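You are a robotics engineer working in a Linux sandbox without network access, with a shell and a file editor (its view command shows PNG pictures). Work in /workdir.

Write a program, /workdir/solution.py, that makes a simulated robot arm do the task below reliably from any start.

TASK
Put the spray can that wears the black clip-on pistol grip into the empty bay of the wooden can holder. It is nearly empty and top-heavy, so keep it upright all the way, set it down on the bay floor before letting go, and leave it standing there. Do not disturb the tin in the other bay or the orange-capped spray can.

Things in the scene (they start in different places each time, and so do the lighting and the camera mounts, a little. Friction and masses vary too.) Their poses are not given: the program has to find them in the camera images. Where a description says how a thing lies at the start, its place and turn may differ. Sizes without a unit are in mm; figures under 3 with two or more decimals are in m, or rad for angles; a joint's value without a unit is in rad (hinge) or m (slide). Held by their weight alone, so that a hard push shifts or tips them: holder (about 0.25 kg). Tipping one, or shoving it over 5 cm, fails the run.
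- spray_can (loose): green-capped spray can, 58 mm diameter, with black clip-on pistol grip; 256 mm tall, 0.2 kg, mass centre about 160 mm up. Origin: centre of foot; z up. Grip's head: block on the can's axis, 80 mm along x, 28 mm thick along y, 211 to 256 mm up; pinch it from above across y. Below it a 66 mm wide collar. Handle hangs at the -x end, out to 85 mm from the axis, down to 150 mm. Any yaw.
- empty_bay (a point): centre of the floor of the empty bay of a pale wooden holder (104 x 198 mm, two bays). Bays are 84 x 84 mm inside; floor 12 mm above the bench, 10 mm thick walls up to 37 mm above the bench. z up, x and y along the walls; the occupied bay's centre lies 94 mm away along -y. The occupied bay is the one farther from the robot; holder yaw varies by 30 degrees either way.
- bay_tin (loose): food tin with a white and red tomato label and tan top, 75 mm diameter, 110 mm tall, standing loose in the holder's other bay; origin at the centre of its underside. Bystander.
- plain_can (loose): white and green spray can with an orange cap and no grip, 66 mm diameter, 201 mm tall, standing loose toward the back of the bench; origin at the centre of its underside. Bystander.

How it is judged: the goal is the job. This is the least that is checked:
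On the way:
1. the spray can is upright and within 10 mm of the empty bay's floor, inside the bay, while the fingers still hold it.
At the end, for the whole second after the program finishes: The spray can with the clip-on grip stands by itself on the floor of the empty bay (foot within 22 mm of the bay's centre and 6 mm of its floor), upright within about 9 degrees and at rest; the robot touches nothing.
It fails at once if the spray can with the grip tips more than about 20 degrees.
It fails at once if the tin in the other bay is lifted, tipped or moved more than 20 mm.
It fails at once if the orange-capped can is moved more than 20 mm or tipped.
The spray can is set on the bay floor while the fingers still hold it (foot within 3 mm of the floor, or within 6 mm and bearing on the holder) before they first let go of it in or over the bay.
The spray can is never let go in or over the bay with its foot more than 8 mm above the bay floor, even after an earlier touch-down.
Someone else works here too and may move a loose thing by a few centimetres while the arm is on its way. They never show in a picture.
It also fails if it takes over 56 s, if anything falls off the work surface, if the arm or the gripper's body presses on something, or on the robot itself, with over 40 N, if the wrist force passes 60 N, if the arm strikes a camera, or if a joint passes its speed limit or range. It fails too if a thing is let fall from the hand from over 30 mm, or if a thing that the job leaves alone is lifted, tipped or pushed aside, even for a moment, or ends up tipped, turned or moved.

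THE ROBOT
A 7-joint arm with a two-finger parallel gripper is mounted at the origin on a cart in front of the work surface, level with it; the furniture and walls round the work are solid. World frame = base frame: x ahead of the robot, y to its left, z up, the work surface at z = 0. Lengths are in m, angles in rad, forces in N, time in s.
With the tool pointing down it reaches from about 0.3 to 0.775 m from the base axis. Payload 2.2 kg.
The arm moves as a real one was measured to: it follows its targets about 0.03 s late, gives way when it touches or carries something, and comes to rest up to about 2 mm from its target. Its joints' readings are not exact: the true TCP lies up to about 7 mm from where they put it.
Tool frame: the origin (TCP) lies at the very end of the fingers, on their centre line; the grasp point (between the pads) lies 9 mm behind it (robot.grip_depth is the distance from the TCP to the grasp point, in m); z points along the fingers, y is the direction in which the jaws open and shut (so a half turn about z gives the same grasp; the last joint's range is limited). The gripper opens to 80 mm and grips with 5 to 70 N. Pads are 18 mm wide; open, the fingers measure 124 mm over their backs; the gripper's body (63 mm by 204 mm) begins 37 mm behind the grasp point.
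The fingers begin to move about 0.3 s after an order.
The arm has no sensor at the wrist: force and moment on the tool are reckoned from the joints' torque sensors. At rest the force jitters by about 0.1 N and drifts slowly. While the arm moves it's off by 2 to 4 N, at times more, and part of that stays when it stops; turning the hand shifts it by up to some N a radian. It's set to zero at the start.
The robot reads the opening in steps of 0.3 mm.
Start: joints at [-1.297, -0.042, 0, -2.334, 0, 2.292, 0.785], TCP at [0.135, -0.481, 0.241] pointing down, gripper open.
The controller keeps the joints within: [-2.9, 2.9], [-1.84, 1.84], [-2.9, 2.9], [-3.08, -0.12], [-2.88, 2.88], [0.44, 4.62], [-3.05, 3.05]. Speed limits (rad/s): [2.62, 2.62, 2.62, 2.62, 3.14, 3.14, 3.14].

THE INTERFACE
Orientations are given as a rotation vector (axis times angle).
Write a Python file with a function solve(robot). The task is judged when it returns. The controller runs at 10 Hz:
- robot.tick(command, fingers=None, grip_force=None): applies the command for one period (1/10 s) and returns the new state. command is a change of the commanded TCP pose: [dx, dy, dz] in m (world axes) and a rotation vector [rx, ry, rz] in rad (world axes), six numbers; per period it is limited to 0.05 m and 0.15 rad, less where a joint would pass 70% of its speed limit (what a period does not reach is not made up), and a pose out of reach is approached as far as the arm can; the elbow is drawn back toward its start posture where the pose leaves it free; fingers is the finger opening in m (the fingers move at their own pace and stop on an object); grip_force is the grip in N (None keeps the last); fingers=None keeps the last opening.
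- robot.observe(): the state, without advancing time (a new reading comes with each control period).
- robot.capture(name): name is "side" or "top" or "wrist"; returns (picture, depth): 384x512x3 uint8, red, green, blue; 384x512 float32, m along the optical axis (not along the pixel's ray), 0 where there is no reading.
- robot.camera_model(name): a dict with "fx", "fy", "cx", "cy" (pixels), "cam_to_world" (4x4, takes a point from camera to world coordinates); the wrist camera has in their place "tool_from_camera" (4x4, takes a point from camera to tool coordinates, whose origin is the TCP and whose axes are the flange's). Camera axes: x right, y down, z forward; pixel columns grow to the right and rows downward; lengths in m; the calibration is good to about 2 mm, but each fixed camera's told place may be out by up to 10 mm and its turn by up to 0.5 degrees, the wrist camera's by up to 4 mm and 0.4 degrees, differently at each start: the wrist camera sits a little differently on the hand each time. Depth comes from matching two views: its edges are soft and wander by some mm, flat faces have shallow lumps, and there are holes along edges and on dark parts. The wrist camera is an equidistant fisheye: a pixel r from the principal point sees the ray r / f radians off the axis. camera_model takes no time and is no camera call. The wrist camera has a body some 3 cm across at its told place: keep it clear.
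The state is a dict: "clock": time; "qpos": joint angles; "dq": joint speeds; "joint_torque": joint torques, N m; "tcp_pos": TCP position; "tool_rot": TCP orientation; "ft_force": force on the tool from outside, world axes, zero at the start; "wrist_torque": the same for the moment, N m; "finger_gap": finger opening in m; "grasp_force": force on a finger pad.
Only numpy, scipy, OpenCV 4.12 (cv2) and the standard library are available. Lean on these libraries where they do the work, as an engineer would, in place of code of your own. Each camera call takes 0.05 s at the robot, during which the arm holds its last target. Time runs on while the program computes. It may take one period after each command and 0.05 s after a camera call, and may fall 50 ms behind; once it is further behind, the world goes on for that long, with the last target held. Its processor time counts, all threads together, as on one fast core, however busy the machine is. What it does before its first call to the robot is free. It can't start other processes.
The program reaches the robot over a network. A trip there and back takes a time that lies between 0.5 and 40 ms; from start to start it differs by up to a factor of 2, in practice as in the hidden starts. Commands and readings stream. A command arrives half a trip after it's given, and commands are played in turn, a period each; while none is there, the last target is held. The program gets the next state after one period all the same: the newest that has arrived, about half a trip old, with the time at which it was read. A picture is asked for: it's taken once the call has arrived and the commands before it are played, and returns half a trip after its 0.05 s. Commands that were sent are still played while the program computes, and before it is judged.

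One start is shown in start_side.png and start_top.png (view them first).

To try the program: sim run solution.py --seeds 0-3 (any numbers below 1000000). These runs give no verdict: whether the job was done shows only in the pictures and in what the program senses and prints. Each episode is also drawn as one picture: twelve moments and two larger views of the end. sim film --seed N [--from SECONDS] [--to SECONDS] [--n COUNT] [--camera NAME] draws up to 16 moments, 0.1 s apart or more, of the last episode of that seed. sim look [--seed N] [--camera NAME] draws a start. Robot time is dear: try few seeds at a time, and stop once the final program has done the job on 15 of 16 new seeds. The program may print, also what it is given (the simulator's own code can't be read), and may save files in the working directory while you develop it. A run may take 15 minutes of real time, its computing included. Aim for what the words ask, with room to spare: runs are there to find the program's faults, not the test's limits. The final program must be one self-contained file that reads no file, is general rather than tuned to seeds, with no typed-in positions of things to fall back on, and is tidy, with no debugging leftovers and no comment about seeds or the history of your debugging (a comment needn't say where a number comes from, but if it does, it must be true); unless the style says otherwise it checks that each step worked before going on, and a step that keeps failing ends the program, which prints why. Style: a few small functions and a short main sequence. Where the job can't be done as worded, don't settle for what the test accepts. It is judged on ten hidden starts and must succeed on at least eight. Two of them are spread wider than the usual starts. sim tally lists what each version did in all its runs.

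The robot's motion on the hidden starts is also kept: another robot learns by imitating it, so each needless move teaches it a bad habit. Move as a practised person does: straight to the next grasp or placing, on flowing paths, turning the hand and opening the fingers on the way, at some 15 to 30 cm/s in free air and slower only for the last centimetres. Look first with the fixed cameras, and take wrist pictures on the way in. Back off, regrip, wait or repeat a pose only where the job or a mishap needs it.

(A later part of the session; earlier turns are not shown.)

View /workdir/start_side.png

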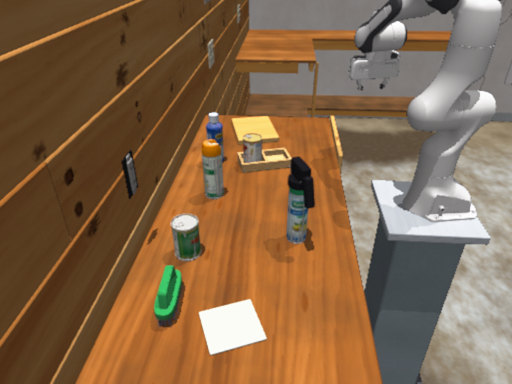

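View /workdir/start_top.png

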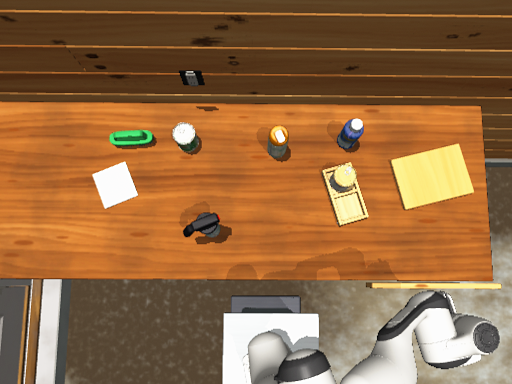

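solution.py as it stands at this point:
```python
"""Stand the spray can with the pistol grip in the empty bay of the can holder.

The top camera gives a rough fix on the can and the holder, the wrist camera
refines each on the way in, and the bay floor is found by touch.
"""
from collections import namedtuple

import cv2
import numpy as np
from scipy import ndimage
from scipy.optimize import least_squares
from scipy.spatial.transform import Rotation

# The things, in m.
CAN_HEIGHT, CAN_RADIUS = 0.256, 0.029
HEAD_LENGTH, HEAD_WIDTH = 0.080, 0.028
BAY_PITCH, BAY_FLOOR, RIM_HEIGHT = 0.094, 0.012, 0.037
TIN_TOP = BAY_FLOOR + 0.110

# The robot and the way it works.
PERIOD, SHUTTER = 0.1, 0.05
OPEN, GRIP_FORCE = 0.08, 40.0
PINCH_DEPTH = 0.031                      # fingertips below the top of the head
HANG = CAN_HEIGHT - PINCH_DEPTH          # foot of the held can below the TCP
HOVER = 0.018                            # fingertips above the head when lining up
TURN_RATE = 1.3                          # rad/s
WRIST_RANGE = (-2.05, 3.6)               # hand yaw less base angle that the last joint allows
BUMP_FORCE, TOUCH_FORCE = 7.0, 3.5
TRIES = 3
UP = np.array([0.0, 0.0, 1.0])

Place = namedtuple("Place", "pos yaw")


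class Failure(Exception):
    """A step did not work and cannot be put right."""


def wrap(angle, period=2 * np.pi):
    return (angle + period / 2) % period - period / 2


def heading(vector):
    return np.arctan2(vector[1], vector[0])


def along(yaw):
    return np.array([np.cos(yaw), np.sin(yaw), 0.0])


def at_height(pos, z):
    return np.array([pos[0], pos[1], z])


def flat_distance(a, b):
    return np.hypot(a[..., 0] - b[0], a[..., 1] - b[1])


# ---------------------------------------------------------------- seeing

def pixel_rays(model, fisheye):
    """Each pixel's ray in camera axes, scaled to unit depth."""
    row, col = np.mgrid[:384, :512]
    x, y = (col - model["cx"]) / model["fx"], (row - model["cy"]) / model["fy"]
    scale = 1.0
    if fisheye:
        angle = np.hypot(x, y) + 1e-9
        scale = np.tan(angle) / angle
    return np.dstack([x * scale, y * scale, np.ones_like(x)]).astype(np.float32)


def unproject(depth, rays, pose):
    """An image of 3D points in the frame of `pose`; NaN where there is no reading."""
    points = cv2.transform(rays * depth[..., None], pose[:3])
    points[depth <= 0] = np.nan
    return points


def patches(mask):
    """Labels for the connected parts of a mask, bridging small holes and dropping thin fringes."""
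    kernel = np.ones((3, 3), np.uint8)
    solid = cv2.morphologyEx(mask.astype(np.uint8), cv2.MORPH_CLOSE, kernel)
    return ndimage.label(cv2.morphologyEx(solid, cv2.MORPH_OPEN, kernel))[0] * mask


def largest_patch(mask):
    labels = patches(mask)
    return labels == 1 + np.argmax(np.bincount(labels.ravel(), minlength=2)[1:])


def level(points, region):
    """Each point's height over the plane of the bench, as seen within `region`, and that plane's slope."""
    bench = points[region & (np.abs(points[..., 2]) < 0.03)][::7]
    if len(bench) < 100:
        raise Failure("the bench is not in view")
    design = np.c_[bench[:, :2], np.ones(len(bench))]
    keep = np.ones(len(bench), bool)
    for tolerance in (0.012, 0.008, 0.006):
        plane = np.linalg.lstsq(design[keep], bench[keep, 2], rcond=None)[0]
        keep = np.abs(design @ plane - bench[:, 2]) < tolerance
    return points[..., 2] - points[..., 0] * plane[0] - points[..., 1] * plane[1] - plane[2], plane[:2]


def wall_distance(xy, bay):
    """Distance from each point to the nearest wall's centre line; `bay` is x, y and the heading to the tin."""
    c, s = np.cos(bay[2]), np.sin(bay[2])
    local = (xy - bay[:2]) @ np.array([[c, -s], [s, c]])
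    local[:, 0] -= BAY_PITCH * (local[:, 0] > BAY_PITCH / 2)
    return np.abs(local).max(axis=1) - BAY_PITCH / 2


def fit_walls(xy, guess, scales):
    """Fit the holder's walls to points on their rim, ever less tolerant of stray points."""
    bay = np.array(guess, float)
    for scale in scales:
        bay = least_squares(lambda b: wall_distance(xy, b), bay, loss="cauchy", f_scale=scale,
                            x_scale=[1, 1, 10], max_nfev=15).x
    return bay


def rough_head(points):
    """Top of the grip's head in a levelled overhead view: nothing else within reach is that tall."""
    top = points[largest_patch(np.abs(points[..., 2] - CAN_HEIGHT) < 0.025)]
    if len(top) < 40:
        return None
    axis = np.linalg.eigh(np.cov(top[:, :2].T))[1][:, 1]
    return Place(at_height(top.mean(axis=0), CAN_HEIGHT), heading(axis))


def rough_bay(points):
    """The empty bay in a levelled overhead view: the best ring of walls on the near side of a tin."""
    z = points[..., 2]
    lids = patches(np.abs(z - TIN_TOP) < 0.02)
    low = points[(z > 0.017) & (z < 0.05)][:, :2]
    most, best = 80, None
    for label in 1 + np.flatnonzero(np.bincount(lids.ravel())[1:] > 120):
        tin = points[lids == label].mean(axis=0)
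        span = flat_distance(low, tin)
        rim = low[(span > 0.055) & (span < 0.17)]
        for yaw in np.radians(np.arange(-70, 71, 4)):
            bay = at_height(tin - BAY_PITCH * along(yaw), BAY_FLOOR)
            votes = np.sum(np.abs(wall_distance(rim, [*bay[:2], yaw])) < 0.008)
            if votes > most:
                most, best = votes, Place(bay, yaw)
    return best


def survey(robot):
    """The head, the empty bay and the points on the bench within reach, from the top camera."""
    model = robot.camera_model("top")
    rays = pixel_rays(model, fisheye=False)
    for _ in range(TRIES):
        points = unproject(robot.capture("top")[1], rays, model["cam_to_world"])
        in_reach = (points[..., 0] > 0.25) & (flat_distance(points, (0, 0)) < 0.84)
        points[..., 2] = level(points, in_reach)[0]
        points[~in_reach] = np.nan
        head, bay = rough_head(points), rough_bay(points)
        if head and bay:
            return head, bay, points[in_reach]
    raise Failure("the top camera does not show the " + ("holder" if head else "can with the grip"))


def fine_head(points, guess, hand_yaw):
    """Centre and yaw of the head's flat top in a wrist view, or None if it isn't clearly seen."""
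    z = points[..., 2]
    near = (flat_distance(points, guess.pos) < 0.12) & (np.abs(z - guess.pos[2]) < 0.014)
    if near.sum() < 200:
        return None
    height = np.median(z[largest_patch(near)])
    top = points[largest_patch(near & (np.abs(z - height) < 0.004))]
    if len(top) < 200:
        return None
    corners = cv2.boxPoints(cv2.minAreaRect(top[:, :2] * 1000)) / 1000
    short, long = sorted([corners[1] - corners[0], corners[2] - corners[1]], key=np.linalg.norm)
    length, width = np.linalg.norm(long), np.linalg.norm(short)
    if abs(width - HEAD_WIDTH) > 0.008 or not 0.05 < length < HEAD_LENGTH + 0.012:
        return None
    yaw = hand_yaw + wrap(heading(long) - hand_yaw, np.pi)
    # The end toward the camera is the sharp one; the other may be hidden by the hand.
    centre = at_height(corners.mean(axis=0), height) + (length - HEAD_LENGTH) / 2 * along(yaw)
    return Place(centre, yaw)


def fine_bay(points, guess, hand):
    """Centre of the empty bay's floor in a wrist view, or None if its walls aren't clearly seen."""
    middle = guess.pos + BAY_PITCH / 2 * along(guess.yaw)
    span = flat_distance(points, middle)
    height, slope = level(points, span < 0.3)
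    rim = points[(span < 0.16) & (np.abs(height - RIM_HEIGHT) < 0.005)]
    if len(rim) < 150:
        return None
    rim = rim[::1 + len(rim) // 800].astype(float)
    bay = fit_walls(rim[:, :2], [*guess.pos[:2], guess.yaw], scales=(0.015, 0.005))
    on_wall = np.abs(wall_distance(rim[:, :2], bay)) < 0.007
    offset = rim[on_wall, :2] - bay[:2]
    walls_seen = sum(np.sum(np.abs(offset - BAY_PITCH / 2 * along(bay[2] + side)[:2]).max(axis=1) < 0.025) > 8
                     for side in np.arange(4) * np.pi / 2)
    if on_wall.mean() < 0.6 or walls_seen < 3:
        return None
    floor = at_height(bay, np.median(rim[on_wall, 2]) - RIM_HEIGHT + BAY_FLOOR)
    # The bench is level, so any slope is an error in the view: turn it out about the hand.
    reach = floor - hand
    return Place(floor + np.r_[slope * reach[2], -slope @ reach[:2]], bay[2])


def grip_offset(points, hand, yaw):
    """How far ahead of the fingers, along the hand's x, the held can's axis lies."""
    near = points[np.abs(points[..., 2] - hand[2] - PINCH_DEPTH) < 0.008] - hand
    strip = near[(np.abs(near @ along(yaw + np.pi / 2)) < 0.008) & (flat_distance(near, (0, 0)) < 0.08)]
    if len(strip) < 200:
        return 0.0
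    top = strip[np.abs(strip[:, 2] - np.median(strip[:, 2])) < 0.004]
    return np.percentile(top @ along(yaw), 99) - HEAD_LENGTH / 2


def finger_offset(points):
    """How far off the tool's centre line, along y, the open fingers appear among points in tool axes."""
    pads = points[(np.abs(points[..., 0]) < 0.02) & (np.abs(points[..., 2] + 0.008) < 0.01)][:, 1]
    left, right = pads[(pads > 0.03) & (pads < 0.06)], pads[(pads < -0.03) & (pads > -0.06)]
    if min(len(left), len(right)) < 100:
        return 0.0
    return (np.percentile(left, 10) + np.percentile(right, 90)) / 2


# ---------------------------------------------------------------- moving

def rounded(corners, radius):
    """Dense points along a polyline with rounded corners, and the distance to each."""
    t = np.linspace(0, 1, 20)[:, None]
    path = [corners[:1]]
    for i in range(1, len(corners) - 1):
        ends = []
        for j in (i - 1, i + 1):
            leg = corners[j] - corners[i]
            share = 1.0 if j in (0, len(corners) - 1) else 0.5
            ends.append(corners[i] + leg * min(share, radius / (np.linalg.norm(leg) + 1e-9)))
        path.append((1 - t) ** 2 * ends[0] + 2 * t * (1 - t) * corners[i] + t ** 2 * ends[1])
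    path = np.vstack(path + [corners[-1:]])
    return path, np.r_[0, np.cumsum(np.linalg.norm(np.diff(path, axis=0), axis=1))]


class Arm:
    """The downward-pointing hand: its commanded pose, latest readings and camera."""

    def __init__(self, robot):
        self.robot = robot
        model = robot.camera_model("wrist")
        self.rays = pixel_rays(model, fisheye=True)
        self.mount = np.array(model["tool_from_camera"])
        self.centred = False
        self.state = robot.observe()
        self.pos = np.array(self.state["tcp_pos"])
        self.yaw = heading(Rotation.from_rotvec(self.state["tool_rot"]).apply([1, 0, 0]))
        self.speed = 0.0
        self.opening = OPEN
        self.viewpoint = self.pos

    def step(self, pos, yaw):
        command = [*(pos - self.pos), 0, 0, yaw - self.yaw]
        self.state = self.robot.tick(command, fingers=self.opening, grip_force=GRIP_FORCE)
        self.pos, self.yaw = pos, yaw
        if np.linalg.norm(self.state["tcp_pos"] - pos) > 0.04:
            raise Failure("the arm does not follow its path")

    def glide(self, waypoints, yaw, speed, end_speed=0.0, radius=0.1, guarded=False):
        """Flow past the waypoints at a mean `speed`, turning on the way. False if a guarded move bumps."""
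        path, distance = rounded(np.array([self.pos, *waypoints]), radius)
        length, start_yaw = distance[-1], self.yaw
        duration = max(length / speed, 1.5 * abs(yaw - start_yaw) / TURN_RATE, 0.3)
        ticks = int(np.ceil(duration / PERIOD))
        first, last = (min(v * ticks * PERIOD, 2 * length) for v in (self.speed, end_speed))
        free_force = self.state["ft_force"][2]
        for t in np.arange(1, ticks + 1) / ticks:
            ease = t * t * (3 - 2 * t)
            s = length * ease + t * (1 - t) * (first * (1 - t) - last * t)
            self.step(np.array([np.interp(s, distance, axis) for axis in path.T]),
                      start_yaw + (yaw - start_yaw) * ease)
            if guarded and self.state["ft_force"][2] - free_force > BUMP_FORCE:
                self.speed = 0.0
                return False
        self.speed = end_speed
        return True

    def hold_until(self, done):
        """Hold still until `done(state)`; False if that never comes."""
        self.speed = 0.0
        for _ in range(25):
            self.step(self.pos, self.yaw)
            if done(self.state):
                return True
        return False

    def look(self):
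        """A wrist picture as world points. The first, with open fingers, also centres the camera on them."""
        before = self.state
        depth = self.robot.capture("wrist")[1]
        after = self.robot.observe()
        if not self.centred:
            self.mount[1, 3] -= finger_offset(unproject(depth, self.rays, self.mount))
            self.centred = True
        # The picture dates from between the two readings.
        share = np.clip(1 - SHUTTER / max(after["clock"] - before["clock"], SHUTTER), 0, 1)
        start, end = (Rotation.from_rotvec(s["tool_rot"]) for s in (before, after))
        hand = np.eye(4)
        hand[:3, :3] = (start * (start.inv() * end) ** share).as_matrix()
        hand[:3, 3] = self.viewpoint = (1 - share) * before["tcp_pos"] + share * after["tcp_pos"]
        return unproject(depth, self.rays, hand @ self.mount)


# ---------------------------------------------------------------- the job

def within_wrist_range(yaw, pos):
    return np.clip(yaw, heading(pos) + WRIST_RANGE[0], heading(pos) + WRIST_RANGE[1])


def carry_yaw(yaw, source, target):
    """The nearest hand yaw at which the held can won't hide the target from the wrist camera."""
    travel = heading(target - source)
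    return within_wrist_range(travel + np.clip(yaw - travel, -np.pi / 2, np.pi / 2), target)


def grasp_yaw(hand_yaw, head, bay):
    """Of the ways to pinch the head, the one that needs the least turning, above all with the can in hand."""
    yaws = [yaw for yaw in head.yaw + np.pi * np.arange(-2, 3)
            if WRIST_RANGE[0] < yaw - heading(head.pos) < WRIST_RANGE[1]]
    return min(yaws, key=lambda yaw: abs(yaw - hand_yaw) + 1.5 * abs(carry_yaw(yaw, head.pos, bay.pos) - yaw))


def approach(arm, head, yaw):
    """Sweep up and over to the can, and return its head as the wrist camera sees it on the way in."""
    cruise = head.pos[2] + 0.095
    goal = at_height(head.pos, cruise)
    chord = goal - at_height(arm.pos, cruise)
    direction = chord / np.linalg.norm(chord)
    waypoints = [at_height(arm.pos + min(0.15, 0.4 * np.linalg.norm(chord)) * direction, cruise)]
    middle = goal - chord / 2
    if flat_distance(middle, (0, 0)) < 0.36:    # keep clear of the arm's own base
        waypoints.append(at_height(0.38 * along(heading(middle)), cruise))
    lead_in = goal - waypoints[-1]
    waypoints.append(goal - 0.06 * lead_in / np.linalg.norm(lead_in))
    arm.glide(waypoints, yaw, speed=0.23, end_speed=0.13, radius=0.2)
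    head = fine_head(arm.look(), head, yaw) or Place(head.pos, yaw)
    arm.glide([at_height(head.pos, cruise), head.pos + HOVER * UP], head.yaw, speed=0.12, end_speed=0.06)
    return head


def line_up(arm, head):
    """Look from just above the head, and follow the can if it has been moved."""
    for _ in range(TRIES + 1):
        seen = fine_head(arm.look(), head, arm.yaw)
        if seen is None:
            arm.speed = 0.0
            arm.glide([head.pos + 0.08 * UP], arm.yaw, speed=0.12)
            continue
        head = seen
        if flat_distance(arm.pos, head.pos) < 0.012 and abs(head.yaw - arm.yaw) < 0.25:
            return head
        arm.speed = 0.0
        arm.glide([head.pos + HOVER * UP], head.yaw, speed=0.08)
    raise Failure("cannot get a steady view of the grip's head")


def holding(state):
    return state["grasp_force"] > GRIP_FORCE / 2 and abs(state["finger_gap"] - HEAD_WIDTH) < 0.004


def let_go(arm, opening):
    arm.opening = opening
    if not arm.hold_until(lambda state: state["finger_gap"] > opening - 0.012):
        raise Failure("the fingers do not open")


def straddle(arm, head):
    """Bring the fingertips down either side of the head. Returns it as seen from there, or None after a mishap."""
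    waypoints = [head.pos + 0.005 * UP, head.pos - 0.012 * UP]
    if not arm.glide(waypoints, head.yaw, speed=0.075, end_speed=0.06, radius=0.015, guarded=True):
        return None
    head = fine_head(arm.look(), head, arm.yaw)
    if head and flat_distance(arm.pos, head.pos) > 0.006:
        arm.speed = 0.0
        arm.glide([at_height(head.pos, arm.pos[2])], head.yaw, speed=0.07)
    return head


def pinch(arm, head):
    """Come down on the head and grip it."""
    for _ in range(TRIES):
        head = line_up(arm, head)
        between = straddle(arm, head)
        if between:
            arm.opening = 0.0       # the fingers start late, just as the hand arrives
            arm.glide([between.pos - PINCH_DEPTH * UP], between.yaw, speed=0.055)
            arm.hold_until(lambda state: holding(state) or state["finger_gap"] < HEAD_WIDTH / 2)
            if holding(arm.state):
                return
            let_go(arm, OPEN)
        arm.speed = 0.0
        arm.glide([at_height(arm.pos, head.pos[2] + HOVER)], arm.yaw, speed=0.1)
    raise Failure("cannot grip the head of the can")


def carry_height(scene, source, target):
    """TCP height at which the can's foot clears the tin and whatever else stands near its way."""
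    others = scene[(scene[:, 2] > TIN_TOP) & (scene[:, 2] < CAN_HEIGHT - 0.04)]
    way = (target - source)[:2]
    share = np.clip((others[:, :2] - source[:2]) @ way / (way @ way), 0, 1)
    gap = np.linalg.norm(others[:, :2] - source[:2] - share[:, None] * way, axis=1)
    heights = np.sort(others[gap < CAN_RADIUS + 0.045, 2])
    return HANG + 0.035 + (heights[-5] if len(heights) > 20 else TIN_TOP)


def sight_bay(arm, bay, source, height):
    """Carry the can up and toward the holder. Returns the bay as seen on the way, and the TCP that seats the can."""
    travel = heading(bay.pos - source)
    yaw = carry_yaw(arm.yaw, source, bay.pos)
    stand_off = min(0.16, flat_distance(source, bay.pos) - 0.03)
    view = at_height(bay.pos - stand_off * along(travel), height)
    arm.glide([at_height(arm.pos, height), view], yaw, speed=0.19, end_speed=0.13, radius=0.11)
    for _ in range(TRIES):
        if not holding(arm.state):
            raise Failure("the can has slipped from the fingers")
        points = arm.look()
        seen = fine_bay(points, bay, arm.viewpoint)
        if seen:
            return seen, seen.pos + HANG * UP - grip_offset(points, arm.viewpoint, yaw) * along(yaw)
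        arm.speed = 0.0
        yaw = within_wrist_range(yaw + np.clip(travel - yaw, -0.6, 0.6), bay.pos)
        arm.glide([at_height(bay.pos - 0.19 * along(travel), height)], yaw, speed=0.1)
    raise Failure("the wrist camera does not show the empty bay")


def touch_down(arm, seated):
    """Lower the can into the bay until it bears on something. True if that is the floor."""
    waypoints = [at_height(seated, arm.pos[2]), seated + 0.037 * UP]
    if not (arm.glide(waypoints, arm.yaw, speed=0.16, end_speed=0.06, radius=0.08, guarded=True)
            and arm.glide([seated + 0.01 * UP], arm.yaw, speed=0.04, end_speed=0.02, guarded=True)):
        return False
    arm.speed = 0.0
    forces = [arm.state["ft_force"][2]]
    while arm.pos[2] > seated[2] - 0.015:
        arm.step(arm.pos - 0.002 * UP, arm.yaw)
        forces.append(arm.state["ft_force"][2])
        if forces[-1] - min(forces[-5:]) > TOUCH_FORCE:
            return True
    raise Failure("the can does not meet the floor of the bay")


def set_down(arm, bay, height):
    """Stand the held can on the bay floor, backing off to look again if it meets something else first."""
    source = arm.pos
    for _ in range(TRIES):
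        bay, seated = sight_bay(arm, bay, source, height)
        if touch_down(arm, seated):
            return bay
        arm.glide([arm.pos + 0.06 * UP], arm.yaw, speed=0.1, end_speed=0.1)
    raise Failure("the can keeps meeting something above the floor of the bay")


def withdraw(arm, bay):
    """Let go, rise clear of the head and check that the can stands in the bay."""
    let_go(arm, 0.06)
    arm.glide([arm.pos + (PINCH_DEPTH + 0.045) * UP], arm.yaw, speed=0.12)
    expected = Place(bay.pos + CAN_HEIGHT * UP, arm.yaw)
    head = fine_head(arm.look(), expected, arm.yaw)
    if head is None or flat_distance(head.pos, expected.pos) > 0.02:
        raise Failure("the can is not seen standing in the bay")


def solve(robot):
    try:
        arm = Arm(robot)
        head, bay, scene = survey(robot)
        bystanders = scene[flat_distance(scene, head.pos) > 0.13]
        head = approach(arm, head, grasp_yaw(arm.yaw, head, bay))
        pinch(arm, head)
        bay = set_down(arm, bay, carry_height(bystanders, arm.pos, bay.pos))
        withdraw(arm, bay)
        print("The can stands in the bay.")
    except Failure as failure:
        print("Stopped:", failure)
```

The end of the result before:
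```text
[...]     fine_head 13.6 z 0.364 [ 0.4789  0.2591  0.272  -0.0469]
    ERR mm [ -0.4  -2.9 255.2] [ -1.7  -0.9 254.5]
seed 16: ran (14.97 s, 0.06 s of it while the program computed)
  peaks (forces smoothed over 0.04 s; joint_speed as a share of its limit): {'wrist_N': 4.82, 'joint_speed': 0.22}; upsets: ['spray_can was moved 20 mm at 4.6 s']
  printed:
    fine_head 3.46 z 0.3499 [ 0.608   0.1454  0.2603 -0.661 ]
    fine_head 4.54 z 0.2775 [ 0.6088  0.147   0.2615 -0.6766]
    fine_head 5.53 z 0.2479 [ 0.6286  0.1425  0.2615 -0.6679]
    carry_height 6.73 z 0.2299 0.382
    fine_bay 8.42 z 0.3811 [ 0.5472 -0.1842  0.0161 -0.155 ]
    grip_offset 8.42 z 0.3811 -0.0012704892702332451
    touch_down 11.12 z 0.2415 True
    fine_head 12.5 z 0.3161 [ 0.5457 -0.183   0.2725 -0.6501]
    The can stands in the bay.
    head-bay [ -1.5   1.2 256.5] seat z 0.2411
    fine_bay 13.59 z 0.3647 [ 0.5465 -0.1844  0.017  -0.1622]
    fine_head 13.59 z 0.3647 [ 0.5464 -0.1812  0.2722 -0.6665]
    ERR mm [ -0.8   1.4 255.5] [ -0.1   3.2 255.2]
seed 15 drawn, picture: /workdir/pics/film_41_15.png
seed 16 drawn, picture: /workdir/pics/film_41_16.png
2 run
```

```bash
cd /workdir; sed -i 's/^HOVER = 0.018 /HOVER = 0.011 /' solution.py
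python - <<'E'
s=open('solution.py').read()
s=s.replace("waypoints = [head.pos + 0.005 * UP, head.pos - 0.012 * UP]","waypoints = [head.pos, head.pos - 0.012 * UP]").replace("speed=0.075, end_speed=0.06, radius=0.015","speed=0.065, end_speed=0.06, radius=0.015")
open('solution.py','w').write(s)
E
cat solution.py tail.py > dev.py; sim run dev.py --seeds 13-13 | grep -v rough_; sim run dev.py --seeds 16-16 | grep -v rough_; sed -n '225,500p' solution.py
```

```text
seed 13: ran (15.43 s)
  peaks (forces smoothed over 0.04 s; joint_speed as a share of its limit): {'wrist_N': 7.12, 'joint_speed': 0.22}; upsets: ['spray_can was moved 32 mm at 4.8 s']
  printed:
    fine_head 3.85 z 0.3499 [0.5085 0.3097 0.261  0.0186]
    fine_head 4.92 z 0.2713 [0.4909 0.2836 0.2611 0.0293]
    fine_head 5.41 z 0.273 [0.4916 0.2836 0.261  0.0329]
    fine_head 5.88 z 0.2477 [0.4913 0.2833 0.2614 0.0272]
    carry_height 6.78 z 0.2297 0.382
    fine_bay 8.67 z 0.381 [ 0.4749 -0.0981  0.0179 -0.2466]
    grip_offset 8.67 z 0.381 -0.001066625491304679
    touch_down 11.67 z 0.2411 True
    fine_head 13.04 z 0.3138 [ 0.4745 -0.0968  0.2723 -0.0218]
    The can stands in the bay.
    head-bay [ -0.4   1.3 254.4] seat z 0.2429
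    fine_bay 14.12 z 0.3624 [ 0.4748 -0.0981  0.0182 -0.2494]
    fine_head 14.12 z 0.3624 [ 0.4749 -0.0944  0.2722 -0.0388]
    ERR mm [ -0.3   1.3 254.2] [  0.1   3.7 254.1]
seed 13 drawn, picture: /workdir/pics/film_42_13.png
1 run
seed 16: ran (14.49 s)
  peaks (forces smoothed over 0.04 s; joint_speed as a share of its limit): {'wrist_N': 3.59, 'joint_speed': 0.22}; upsets: ['spray_can was moved 20 mm at 4.5 s']
  printed:
    fine_head 3.46 z 0.3499 [ 0.608   0.1454  0.2603 -0.661 ]
    fine_head 4.64 z 0.2705 [ 0.6283  0.143   0.2616 -0.6735]
    fine_head 5.03 z 0.2709 [ 0.6281  0.1428  0.2613 -0.666 ]
    fine_head 5.52 z 0.2475 [ 0.6287  0.1427  0.262  -0.6718]
    carry_height 6.42 z 0.2304 0.382
    fine_bay 8.1 z 0.3811 [ 0.5471 -0.1836  0.0162 -0.1606]
    grip_offset 8.1 z 0.3811 -0.0013867803956032834
    touch_down 10.7 z 0.242 True
    fine_head 12.09 z 0.3182 [ 0.5467 -0.1828  0.2726 -0.6554]
    The can stands in the bay.
    head-bay [ -0.4   0.8 256.4] seat z 0.2412
    fine_bay 13.18 z 0.3668 [ 0.5466 -0.1844  0.017  -0.1596]
    fine_head 13.18 z 0.3668 [ 0.5469 -0.1806  0.2722 -0.6881]
    ERR mm [  0.2   1.7 255.6] [  0.3   3.8 255.1]
seed 16 drawn, picture: /workdir/pics/film_43_16.png
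1 run
# ---------------------------------------------------------------- moving

def rounded(corners, radius):
    """Dense points along a polyline with rounded corners, and the distance to each."""
    t = np.linspace(0, 1, 20)[:, None]
    path = [corners[:1]]
    for i in range(1, len(corners) - 1):
        ends = []
        for j in (i - 1, i + 1):
            leg = corners[j] - corners[i]
            share = 1.0 if j in (0, len(corners) - 1) else 0.5
            ends.append(corners[i] + leg * min(share, radius / (np.linalg.norm(leg) + 1e-9)))
        path.append((1 - t) ** 2 * ends[0] + 2 * t * (1 - t) * corners[i] + t ** 2 * ends[1])
    path = np.vstack(path + [corners[-1:]])
    return path, np.r_[0, np.cumsum(np.linalg.norm(np.diff(path, axis=0), axis=1))]


class Arm:
    """The downward-pointing hand: its commanded pose, latest readings and camera."""

    def __init__(self, robot):
        self.robot = robot
        model = robot.camera_model("wrist")
        self.rays = pixel_rays(model, fisheye=True)
        self.mount = np.array(model["tool_from_camera"])
        self.centred = False
        self.state = robot.observe()
        self.pos = np.array(self.state["tcp_pos"])
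        self.yaw = heading(Rotation.from_rotvec(self.state["tool_rot"]).apply([1, 0, 0]))
        self.speed = 0.0
        self.opening = OPEN
        self.viewpoint = self.pos

    def step(self, pos, yaw):
        command = [*(pos - self.pos), 0, 0, yaw - self.yaw]
        self.state = self.robot.tick(command, fingers=self.opening, grip_force=GRIP_FORCE)
        self.pos, self.yaw = pos, yaw
        if np.linalg.norm(self.state["tcp_pos"] - pos) > 0.04:
            raise Failure("the arm does not follow its path")

    def glide(self, waypoints, yaw, speed, end_speed=0.0, radius=0.1, guarded=False):
        """Flow past the waypoints at a mean `speed`, turning on the way. False if a guarded move bumps."""
        path, distance = rounded(np.array([self.pos, *waypoints]), radius)
        length, start_yaw = distance[-1], self.yaw
        duration = max(length / speed, 1.5 * abs(yaw - start_yaw) / TURN_RATE, 0.3)
        ticks = int(np.ceil(duration / PERIOD))
        first, last = (min(v * ticks * PERIOD, 2 * length) for v in (self.speed, end_speed))
        free_force = self.state["ft_force"][2]
        for t in np.arange(1, ticks + 1) / ticks:
            ease = t * t * (3 - 2 * t)
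            s = length * ease + t * (1 - t) * (first * (1 - t) - last * t)
            self.step(np.array([np.interp(s, distance, axis) for axis in path.T]),
                      start_yaw + (yaw - start_yaw) * ease)
            if guarded and self.state["ft_force"][2] - free_force > BUMP_FORCE:
                self.speed = 0.0
                return False
        self.speed = end_speed
        return True

    def hold_until(self, done):
        """Hold still until `done(state)`; False if that never comes."""
        self.speed = 0.0
        for _ in range(25):
            self.step(self.pos, self.yaw)
            if done(self.state):
                return True
        return False

    def look(self):
        """A wrist picture as world points. The first, with open fingers, also centres the camera on them."""
        before = self.state
        depth = self.robot.capture("wrist")[1]
        after = self.robot.observe()
        if not self.centred:
            self.mount[1, 3] -= finger_offset(unproject(depth, self.rays, self.mount))
            self.centred = True
        # The picture dates from between the two readings.
        share = np.clip(1 - SHUTTER / max(after["clock"] - before["clock"], SHUTTER), 0, 1)
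        start, end = (Rotation.from_rotvec(s["tool_rot"]) for s in (before, after))
        hand = np.eye(4)
        hand[:3, :3] = (start * (start.inv() * end) ** share).as_matrix()
        hand[:3, 3] = self.viewpoint = (1 - share) * before["tcp_pos"] + share * after["tcp_pos"]
        return unproject(depth, self.rays, hand @ self.mount)


# ---------------------------------------------------------------- the job

def within_wrist_range(yaw, pos):
    return np.clip(yaw, heading(pos) + WRIST_RANGE[0], heading(pos) + WRIST_RANGE[1])


def carry_yaw(yaw, source, target):
    """The nearest hand yaw at which the held can won't hide the target from the wrist camera."""
    travel = heading(target - source)
    return within_wrist_range(travel + np.clip(yaw - travel, -np.pi / 2, np.pi / 2), target)


def grasp_yaw(hand_yaw, head, bay):
    """Of the ways to pinch the head, the one that needs the least turning, above all with the can in hand."""
    yaws = [yaw for yaw in head.yaw + np.pi * np.arange(-2, 3)
            if WRIST_RANGE[0] < yaw - heading(head.pos) < WRIST_RANGE[1]]
    return min(yaws, key=lambda yaw: abs(yaw - hand_yaw) + 1.5 * abs(carry_yaw(yaw, head.pos, bay.pos) - yaw))


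def approach(arm, head, yaw):
    """Sweep up and over to the can, and return its head as the wrist camera sees it on the way in."""
    cruise = head.pos[2] + 0.095
    goal = at_height(head.pos, cruise)
    chord = goal - at_height(arm.pos, cruise)
    direction = chord / np.linalg.norm(chord)
    waypoints = [at_height(arm.pos + min(0.15, 0.4 * np.linalg.norm(chord)) * direction, cruise)]
    middle = goal - chord / 2
    if flat_distance(middle, (0, 0)) < 0.36:    # keep clear of the arm's own base
        waypoints.append(at_height(0.38 * along(heading(middle)), cruise))
    lead_in = goal - waypoints[-1]
    waypoints.append(goal - 0.06 * lead_in / np.linalg.norm(lead_in))
    arm.glide(waypoints, yaw, speed=0.23, end_speed=0.13, radius=0.2)
    head = fine_head(arm.look(), head, yaw) or Place(head.pos, yaw)
    arm.glide([at_height(head.pos, cruise), head.pos + HOVER * UP], head.yaw, speed=0.12, end_speed=0.06)
    return head


def line_up(arm, head):
    """Look from just above the head, and follow the can if it has been moved."""
    for _ in range(TRIES + 1):
        seen = fine_head(arm.look(), head, arm.yaw)
        if seen is None:
            arm.speed = 0.0
            arm.glide([head.pos + 0.08 * UP], arm.yaw, speed=0.12)
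            continue
        head = seen
        if flat_distance(arm.pos, head.pos) < 0.012 and abs(head.yaw - arm.yaw) < 0.25:
            return head
        arm.speed = 0.0
        arm.glide([head.pos + HOVER * UP], head.yaw, speed=0.08)
    raise Failure("cannot get a steady view of the grip's head")


def holding(state):
    return state["grasp_force"] > GRIP_FORCE / 2 and abs(state["finger_gap"] - HEAD_WIDTH) < 0.004


def let_go(arm, opening):
    arm.opening = opening
    if not arm.hold_until(lambda state: state["finger_gap"] > opening - 0.012):
        raise Failure("the fingers do not open")


def straddle(arm, head):
    """Bring the fingertips down either side of the head. Returns it as seen from there, or None after a mishap."""
    waypoints = [head.pos, head.pos - 0.012 * UP]
    if not arm.glide(waypoints, head.yaw, speed=0.065, end_speed=0.06, radius=0.015, guarded=True):
        return None
    head = fine_head(arm.look(), head, arm.yaw)
    if head and flat_distance(arm.pos, head.pos) > 0.006:
        arm.speed = 0.0
        arm.glide([at_height(head.pos, arm.pos[2])], head.yaw, speed=0.07)
    return head


def pinch(arm, head):
    """Come down on the head and grip it."""
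    for _ in range(TRIES):
        head = line_up(arm, head)
        between = straddle(arm, head)
        if between:
            arm.opening = 0.0       # the fingers start late, just as the hand arrives
            arm.glide([between.pos - PINCH_DEPTH * UP], between.yaw, speed=0.055)
            arm.hold_until(lambda state: holding(state) or state["finger_gap"] < HEAD_WIDTH / 2)
            if holding(arm.state):
                return
            let_go(arm, OPEN)
        arm.speed = 0.0
        arm.glide([at_height(arm.pos, head.pos[2] + HOVER)], arm.yaw, speed=0.1)
    raise Failure("cannot grip the head of the can")


def carry_height(scene, source, target):
    """TCP height at which the can's foot clears the tin and whatever else stands near its way."""
    others = scene[(scene[:, 2] > TIN_TOP) & (scene[:, 2] < CAN_HEIGHT - 0.04)]
    way = (target - source)[:2]
    share = np.clip((others[:, :2] - source[:2]) @ way / (way @ way), 0, 1)
    gap = np.linalg.norm(others[:, :2] - source[:2] - share[:, None] * way, axis=1)
    heights = np.sort(others[gap < CAN_RADIUS + 0.045, 2])
    return HANG + 0.035 + (heights[-5] if len(heights) > 20 else TIN_TOP)


def sight_bay(arm, bay, source, height):
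    """Carry the can up and toward the holder. Returns the bay as seen on the way, and the TCP that seats the can."""
    travel = heading(bay.pos - source)
    yaw = carry_yaw(arm.yaw, source, bay.pos)
    stand_off = min(0.16, flat_distance(source, bay.pos) - 0.03)
    view = at_height(bay.pos - stand_off * along(travel), height)
    arm.glide([at_height(arm.pos, height), view], yaw, speed=0.19, end_speed=0.13, radius=0.11)
    for _ in range(TRIES):
        if not holding(arm.state):
            raise Failure("the can has slipped from the fingers")
        points = arm.look()
        seen = fine_bay(points, bay, arm.viewpoint)
        if seen:
            return seen, seen.pos + HANG * UP - grip_offset(points, arm.viewpoint, yaw) * along(yaw)
        arm.speed = 0.0
        yaw = within_wrist_range(yaw + np.clip(travel - yaw, -0.6, 0.6), bay.pos)
        arm.glide([at_height(bay.pos - 0.19 * along(travel), height)], yaw, speed=0.1)
    raise Failure("the wrist camera does not show the empty bay")


def touch_down(arm, seated):
    """Lower the can into the bay until it bears on something. True if that is the floor."""
    waypoints = [at_height(seated, arm.pos[2]), seated + 0.037 * UP]
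    if not (arm.glide(waypoints, arm.yaw, speed=0.16, end_speed=0.06, radius=0.08, guarded=True)
            and arm.glide([seated + 0.01 * UP], arm.yaw, speed=0.04, end_speed=0.02, guarded=True)):
        return False
    arm.speed = 0.0
    forces = [arm.state["ft_force"][2]]
    while arm.pos[2] > seated[2] - 0.015:
        arm.step(arm.pos - 0.002 * UP, arm.yaw)
        forces.append(arm.state["ft_force"][2])
        if forces[-1] - min(forces[-5:]) > TOUCH_FORCE:
            return True
    raise Failure("the can does not meet the floor of the bay")


def set_down(arm, bay, height):
    """Stand the held can on the bay floor, backing off to look again if it meets something else first."""
    source = arm.pos
    for _ in range(TRIES):
        bay, seated = sight_bay(arm, bay, source, height)
        if touch_down(arm, seated):
            return bay
        arm.glide([arm.pos + 0.06 * UP], arm.yaw, speed=0.1, end_speed=0.1)
    raise Failure("the can keeps meeting something above the floor of the bay")


def withdraw(arm, bay):
    """Let go, rise clear of the head and check that the can stands in the bay."""
    let_go(arm, 0.06)
    arm.glide([arm.pos + (PINCH_DEPTH + 0.045) * UP], arm.yaw, speed=0.12)
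    expected = Place(bay.pos + CAN_HEIGHT * UP, arm.yaw)
    head = fine_head(arm.look(), expected, arm.yaw)
    if head is None or flat_distance(head.pos, expected.pos) > 0.02:
        raise Failure("the can is not seen standing in the bay")


def solve(robot):
    try:
        arm = Arm(robot)
        head, bay, scene = survey(robot)
        bystanders = scene[flat_distance(scene, head.pos) > 0.13]
        head = approach(arm, head, grasp_yaw(arm.yaw, head, bay))
        pinch(arm, head)
        bay = set_down(arm, bay, carry_height(bystanders, arm.pos, bay.pos))
        withdraw(arm, bay)
        print("The can stands in the bay.")
    except Failure as failure:
        print("Stopped:", failure)
```

```bash
cd /workdir; sim run solution.py --seeds 100-107 | grep -v printed
```

```text
seed 100: ran (13.01 s, 0.12 s of it while the program computed)
  peaks (forces smoothed over 0.04 s; joint_speed as a share of its limit): {'wrist_N': 4.45, 'joint_speed': 0.33}
    The can stands in the bay.
seed 101: ran (12.67 s, 0.12 s of it while the program computed)
  peaks (forces smoothed over 0.04 s; joint_speed as a share of its limit): {'wrist_N': 4.19, 'joint_speed': 0.2}
    The can stands in the bay.
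seed 102: ran (15.58 s, 0.11 s of it while the program computed)
  peaks (forces smoothed over 0.04 s; joint_speed as a share of its limit): {'wrist_N': 6.25, 'joint_speed': 0.28}; upsets: ['spray_can was moved 26 mm at 4.4 s']
    The can stands in the bay.
seed 103: ran (13.58 s, 0.11 s of it while the program computed)
  peaks (forces smoothed over 0.04 s; joint_speed as a share of its limit): {'wrist_N': 8.74, 'joint_speed': 0.22}; upsets: ['spray_can was moved 18 mm at 4.3 s']
    The can stands in the bay.
seed 104: ran (13.57 s)
  peaks (forces smoothed over 0.04 s; joint_speed as a share of its limit): {'wrist_N': 9.26, 'joint_speed': 0.28}
    The can stands in the bay.
seed 105: ran (12.36 s)
  peaks (forces smoothed over 0.04 s; joint_speed as a share of its limit): {'wrist_N': 5.7, 'joint_speed': 0.19}
    The can stands in the bay.
seed 106: ran (12.99 s)
  peaks (forces smoothed over 0.04 s; joint_speed as a share of its limit): {'wrist_N': 4.72, 'joint_speed': 0.24}
    The can stands in the bay.
seed 107: ran (11.88 s)
  peaks (forces smoothed over 0.04 s; joint_speed as a share of its limit): {'wrist_N': 4.04, 'joint_speed': 0.22}
    The can stands in the bay.
seed 100 drawn, picture: /workdir/pics/film_51_100.png
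seed 101 drawn, picture: /workdir/pics/film_51_101.png
seed 102 drawn, picture: /workdir/pics/film_51_102.png
seed 103 drawn, picture: /workdir/pics/film_51_103.png
seed 104 drawn, picture: /workdir/pics/film_51_104.png
seed 105 drawn, picture: /workdir/pics/film_51_105.png
seed 106 drawn, picture: /workdir/pics/film_51_106.png
seed 107 drawn, picture: /workdir/pics/film_51_107.png
8 run
```

```bash
cd /workdir; sim run solution.py --seeds 108-115 | grep -v -e printed -e drawn; python - <<'E'
import cv2,glob,numpy as np
F=[sorted(glob.glob(f'pics/film_*_{s}.png'))[-1] for s in range(100,116)]
I=[cv2.resize(cv2.imread(f)[675:],None,fx=.55,fy=.55,interpolation=cv2.INTER_AREA) for f in F]
I+= [I[0]*0]*2
cv2.imwrite('pics/ends.png',np.vstack([np.hstack(I[i:i+3]) for i in range(0,18,3)]))
E
sim tally
```

View /workdir/pics/ends.png

View /workdir/pics/film_51_102.png

```text
seed 108: ran (12.77 s)
  peaks (forces smoothed over 0.04 s; joint_speed as a share of its limit): {'wrist_N': 6.03, 'joint_speed': 0.24}; upsets: ['spray_can was moved 27 mm at 3.0 s']
    The can stands in the bay.
seed 109: ran (14.97 s)
  peaks (forces smoothed over 0.04 s; joint_speed as a share of its limit): {'wrist_N': 5.99, 'joint_speed': 0.23}
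    The can stands in the bay.
seed 110: ran (13.2 s)
  peaks (forces smoothed over 0.04 s; joint_speed as a share of its limit): {'wrist_N': 7.04, 'joint_speed': 0.21}
    The can stands in the bay.
seed 111: ran (13.2 s)
  peaks (forces smoothed over 0.04 s; joint_speed as a share of its limit): {'wrist_N': 3.97, 'joint_speed': 0.23}
    The can stands in the bay.
seed 112: ran (13.97 s)
  peaks (forces smoothed over 0.04 s; joint_speed as a share of its limit): {'wrist_N': 4.06, 'joint_speed': 0.31}
    The can stands in the bay.
seed 113: ran (12.06 s)
  peaks (forces smoothed over 0.04 s; joint_speed as a share of its limit): {'wrist_N': 8.26, 'joint_speed': 0.25}
    The can stands in the bay.
seed 114: ran (14.27 s)
  peaks (forces smoothed over 0.04 s; joint_speed as a share of its limit): {'wrist_N': 4.91, 'joint_speed': 0.21}
    The can stands in the bay.
seed 115: ran (13.27 s)
  peaks (forces smoothed over 0.04 s; joint_speed as a share of its limit): {'wrist_N': 4.32, 'joint_speed': 0.23}
    The can stands in the bay.
8 run
versions 1-1: 1 runs
version 2, cap.py: 11 runs, on seeds 1-11; peak wrist force 0 N, highest fall 0 mm, largest shift of a thing to be left alone 0 mm
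version 3, rec.py: 4 runs, on seeds 0-3; peak wrist force 5 N, highest fall 0 mm, largest shift of a thing to be left alone 0 mm
version 4, dev.py: 4 runs, on seeds 0-3; peak wrist force 5 N, highest fall 0 mm, largest shift of a thing to be left alone 0 mm
version 5, dev.py: 8 runs, on seeds 3-10; peak wrist force 0 N, highest fall 0 mm, largest shift of a thing to be left alone 0 mm
version 6, dev.py: 6 runs, on seeds 4-9; peak wrist force 9 N, highest fall 0 mm, largest shift of a thing to be left alone 0 mm
version 7, dev_a.py: 1 runs, on seeds 12; peak wrist force 7 N, highest fall 0 mm, largest shift of a thing to be left alone 0 mm
version 8, dev_b.py: 1 runs, on seeds 13; peak wrist force 4 N, highest fall 0 mm, largest shift of a thing to be left alone 0 mm
version 9, dev_c.py: 1 runs, on seeds 14; peak wrist force 16 N, highest fall 0 mm, largest shift of a thing to be left alone 0 mm
version 10, dev.py: 2 runs, on seeds 3,13; peak wrist force 4 N, highest fall 0 mm, largest shift of a thing to be left alone 0 mm
version 11, dev_b.py: 2 runs, on seeds 15-16; peak wrist force 7 N, highest fall 0 mm, largest shift of a thing to be left alone 0 mm
version 12, dev.py: 2 runs, on seeds 13,16; peak wrist force 7 N, highest fall 0 mm, largest shift of a thing to be left alone 0 mm
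version 13, solution.py as it stands: 16 runs, on seeds 100-115; peak wrist force 9 N, highest fall 0 mm, largest shift of a thing to be left alone 0 mm
```

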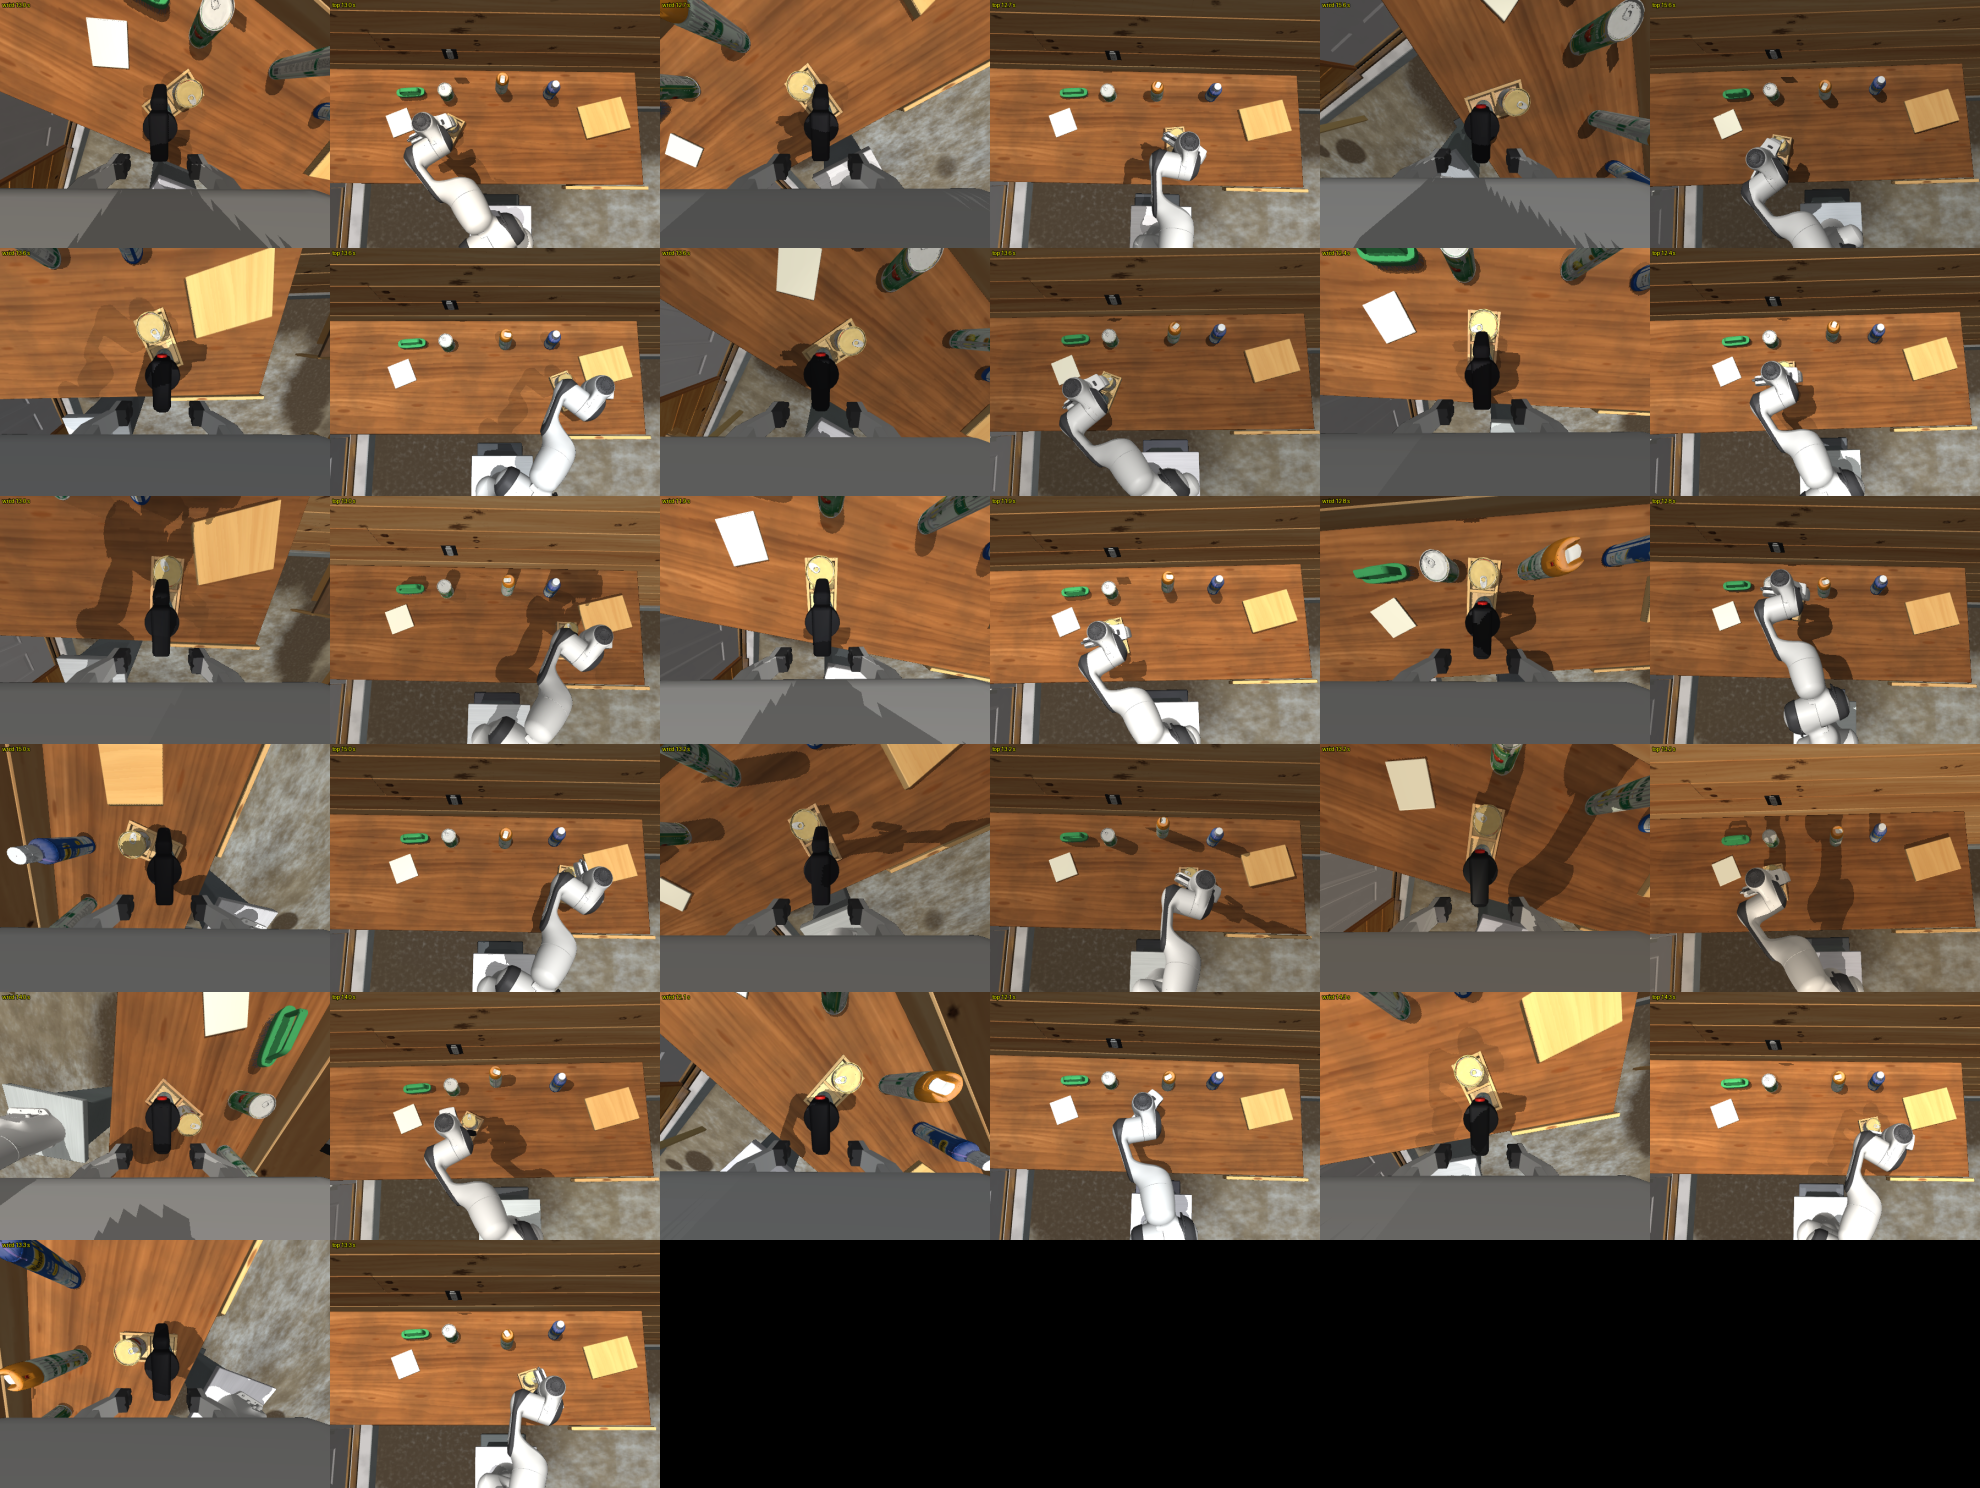

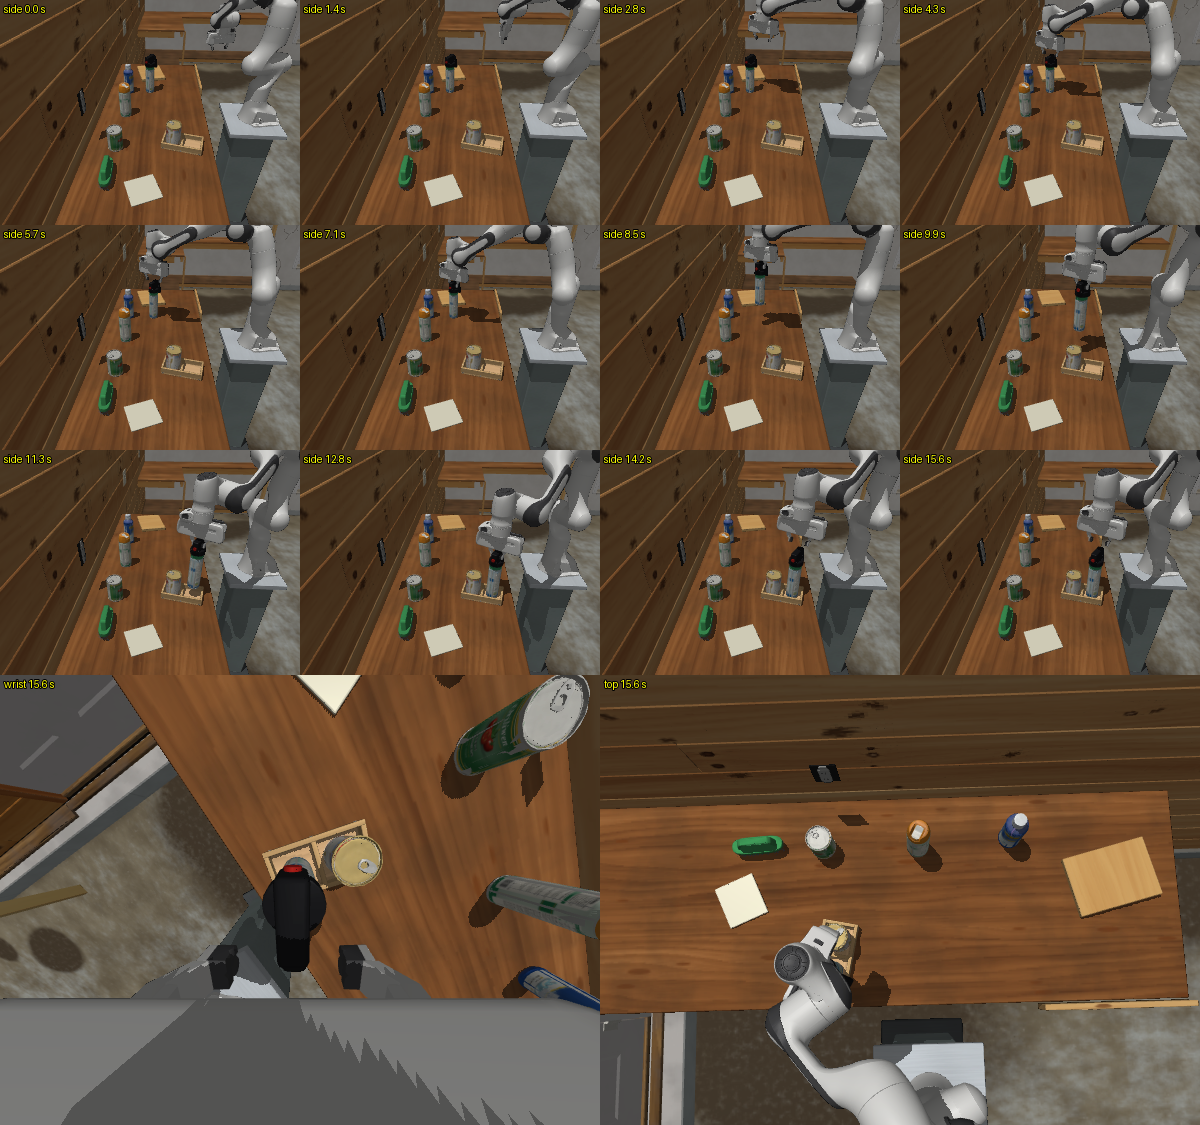

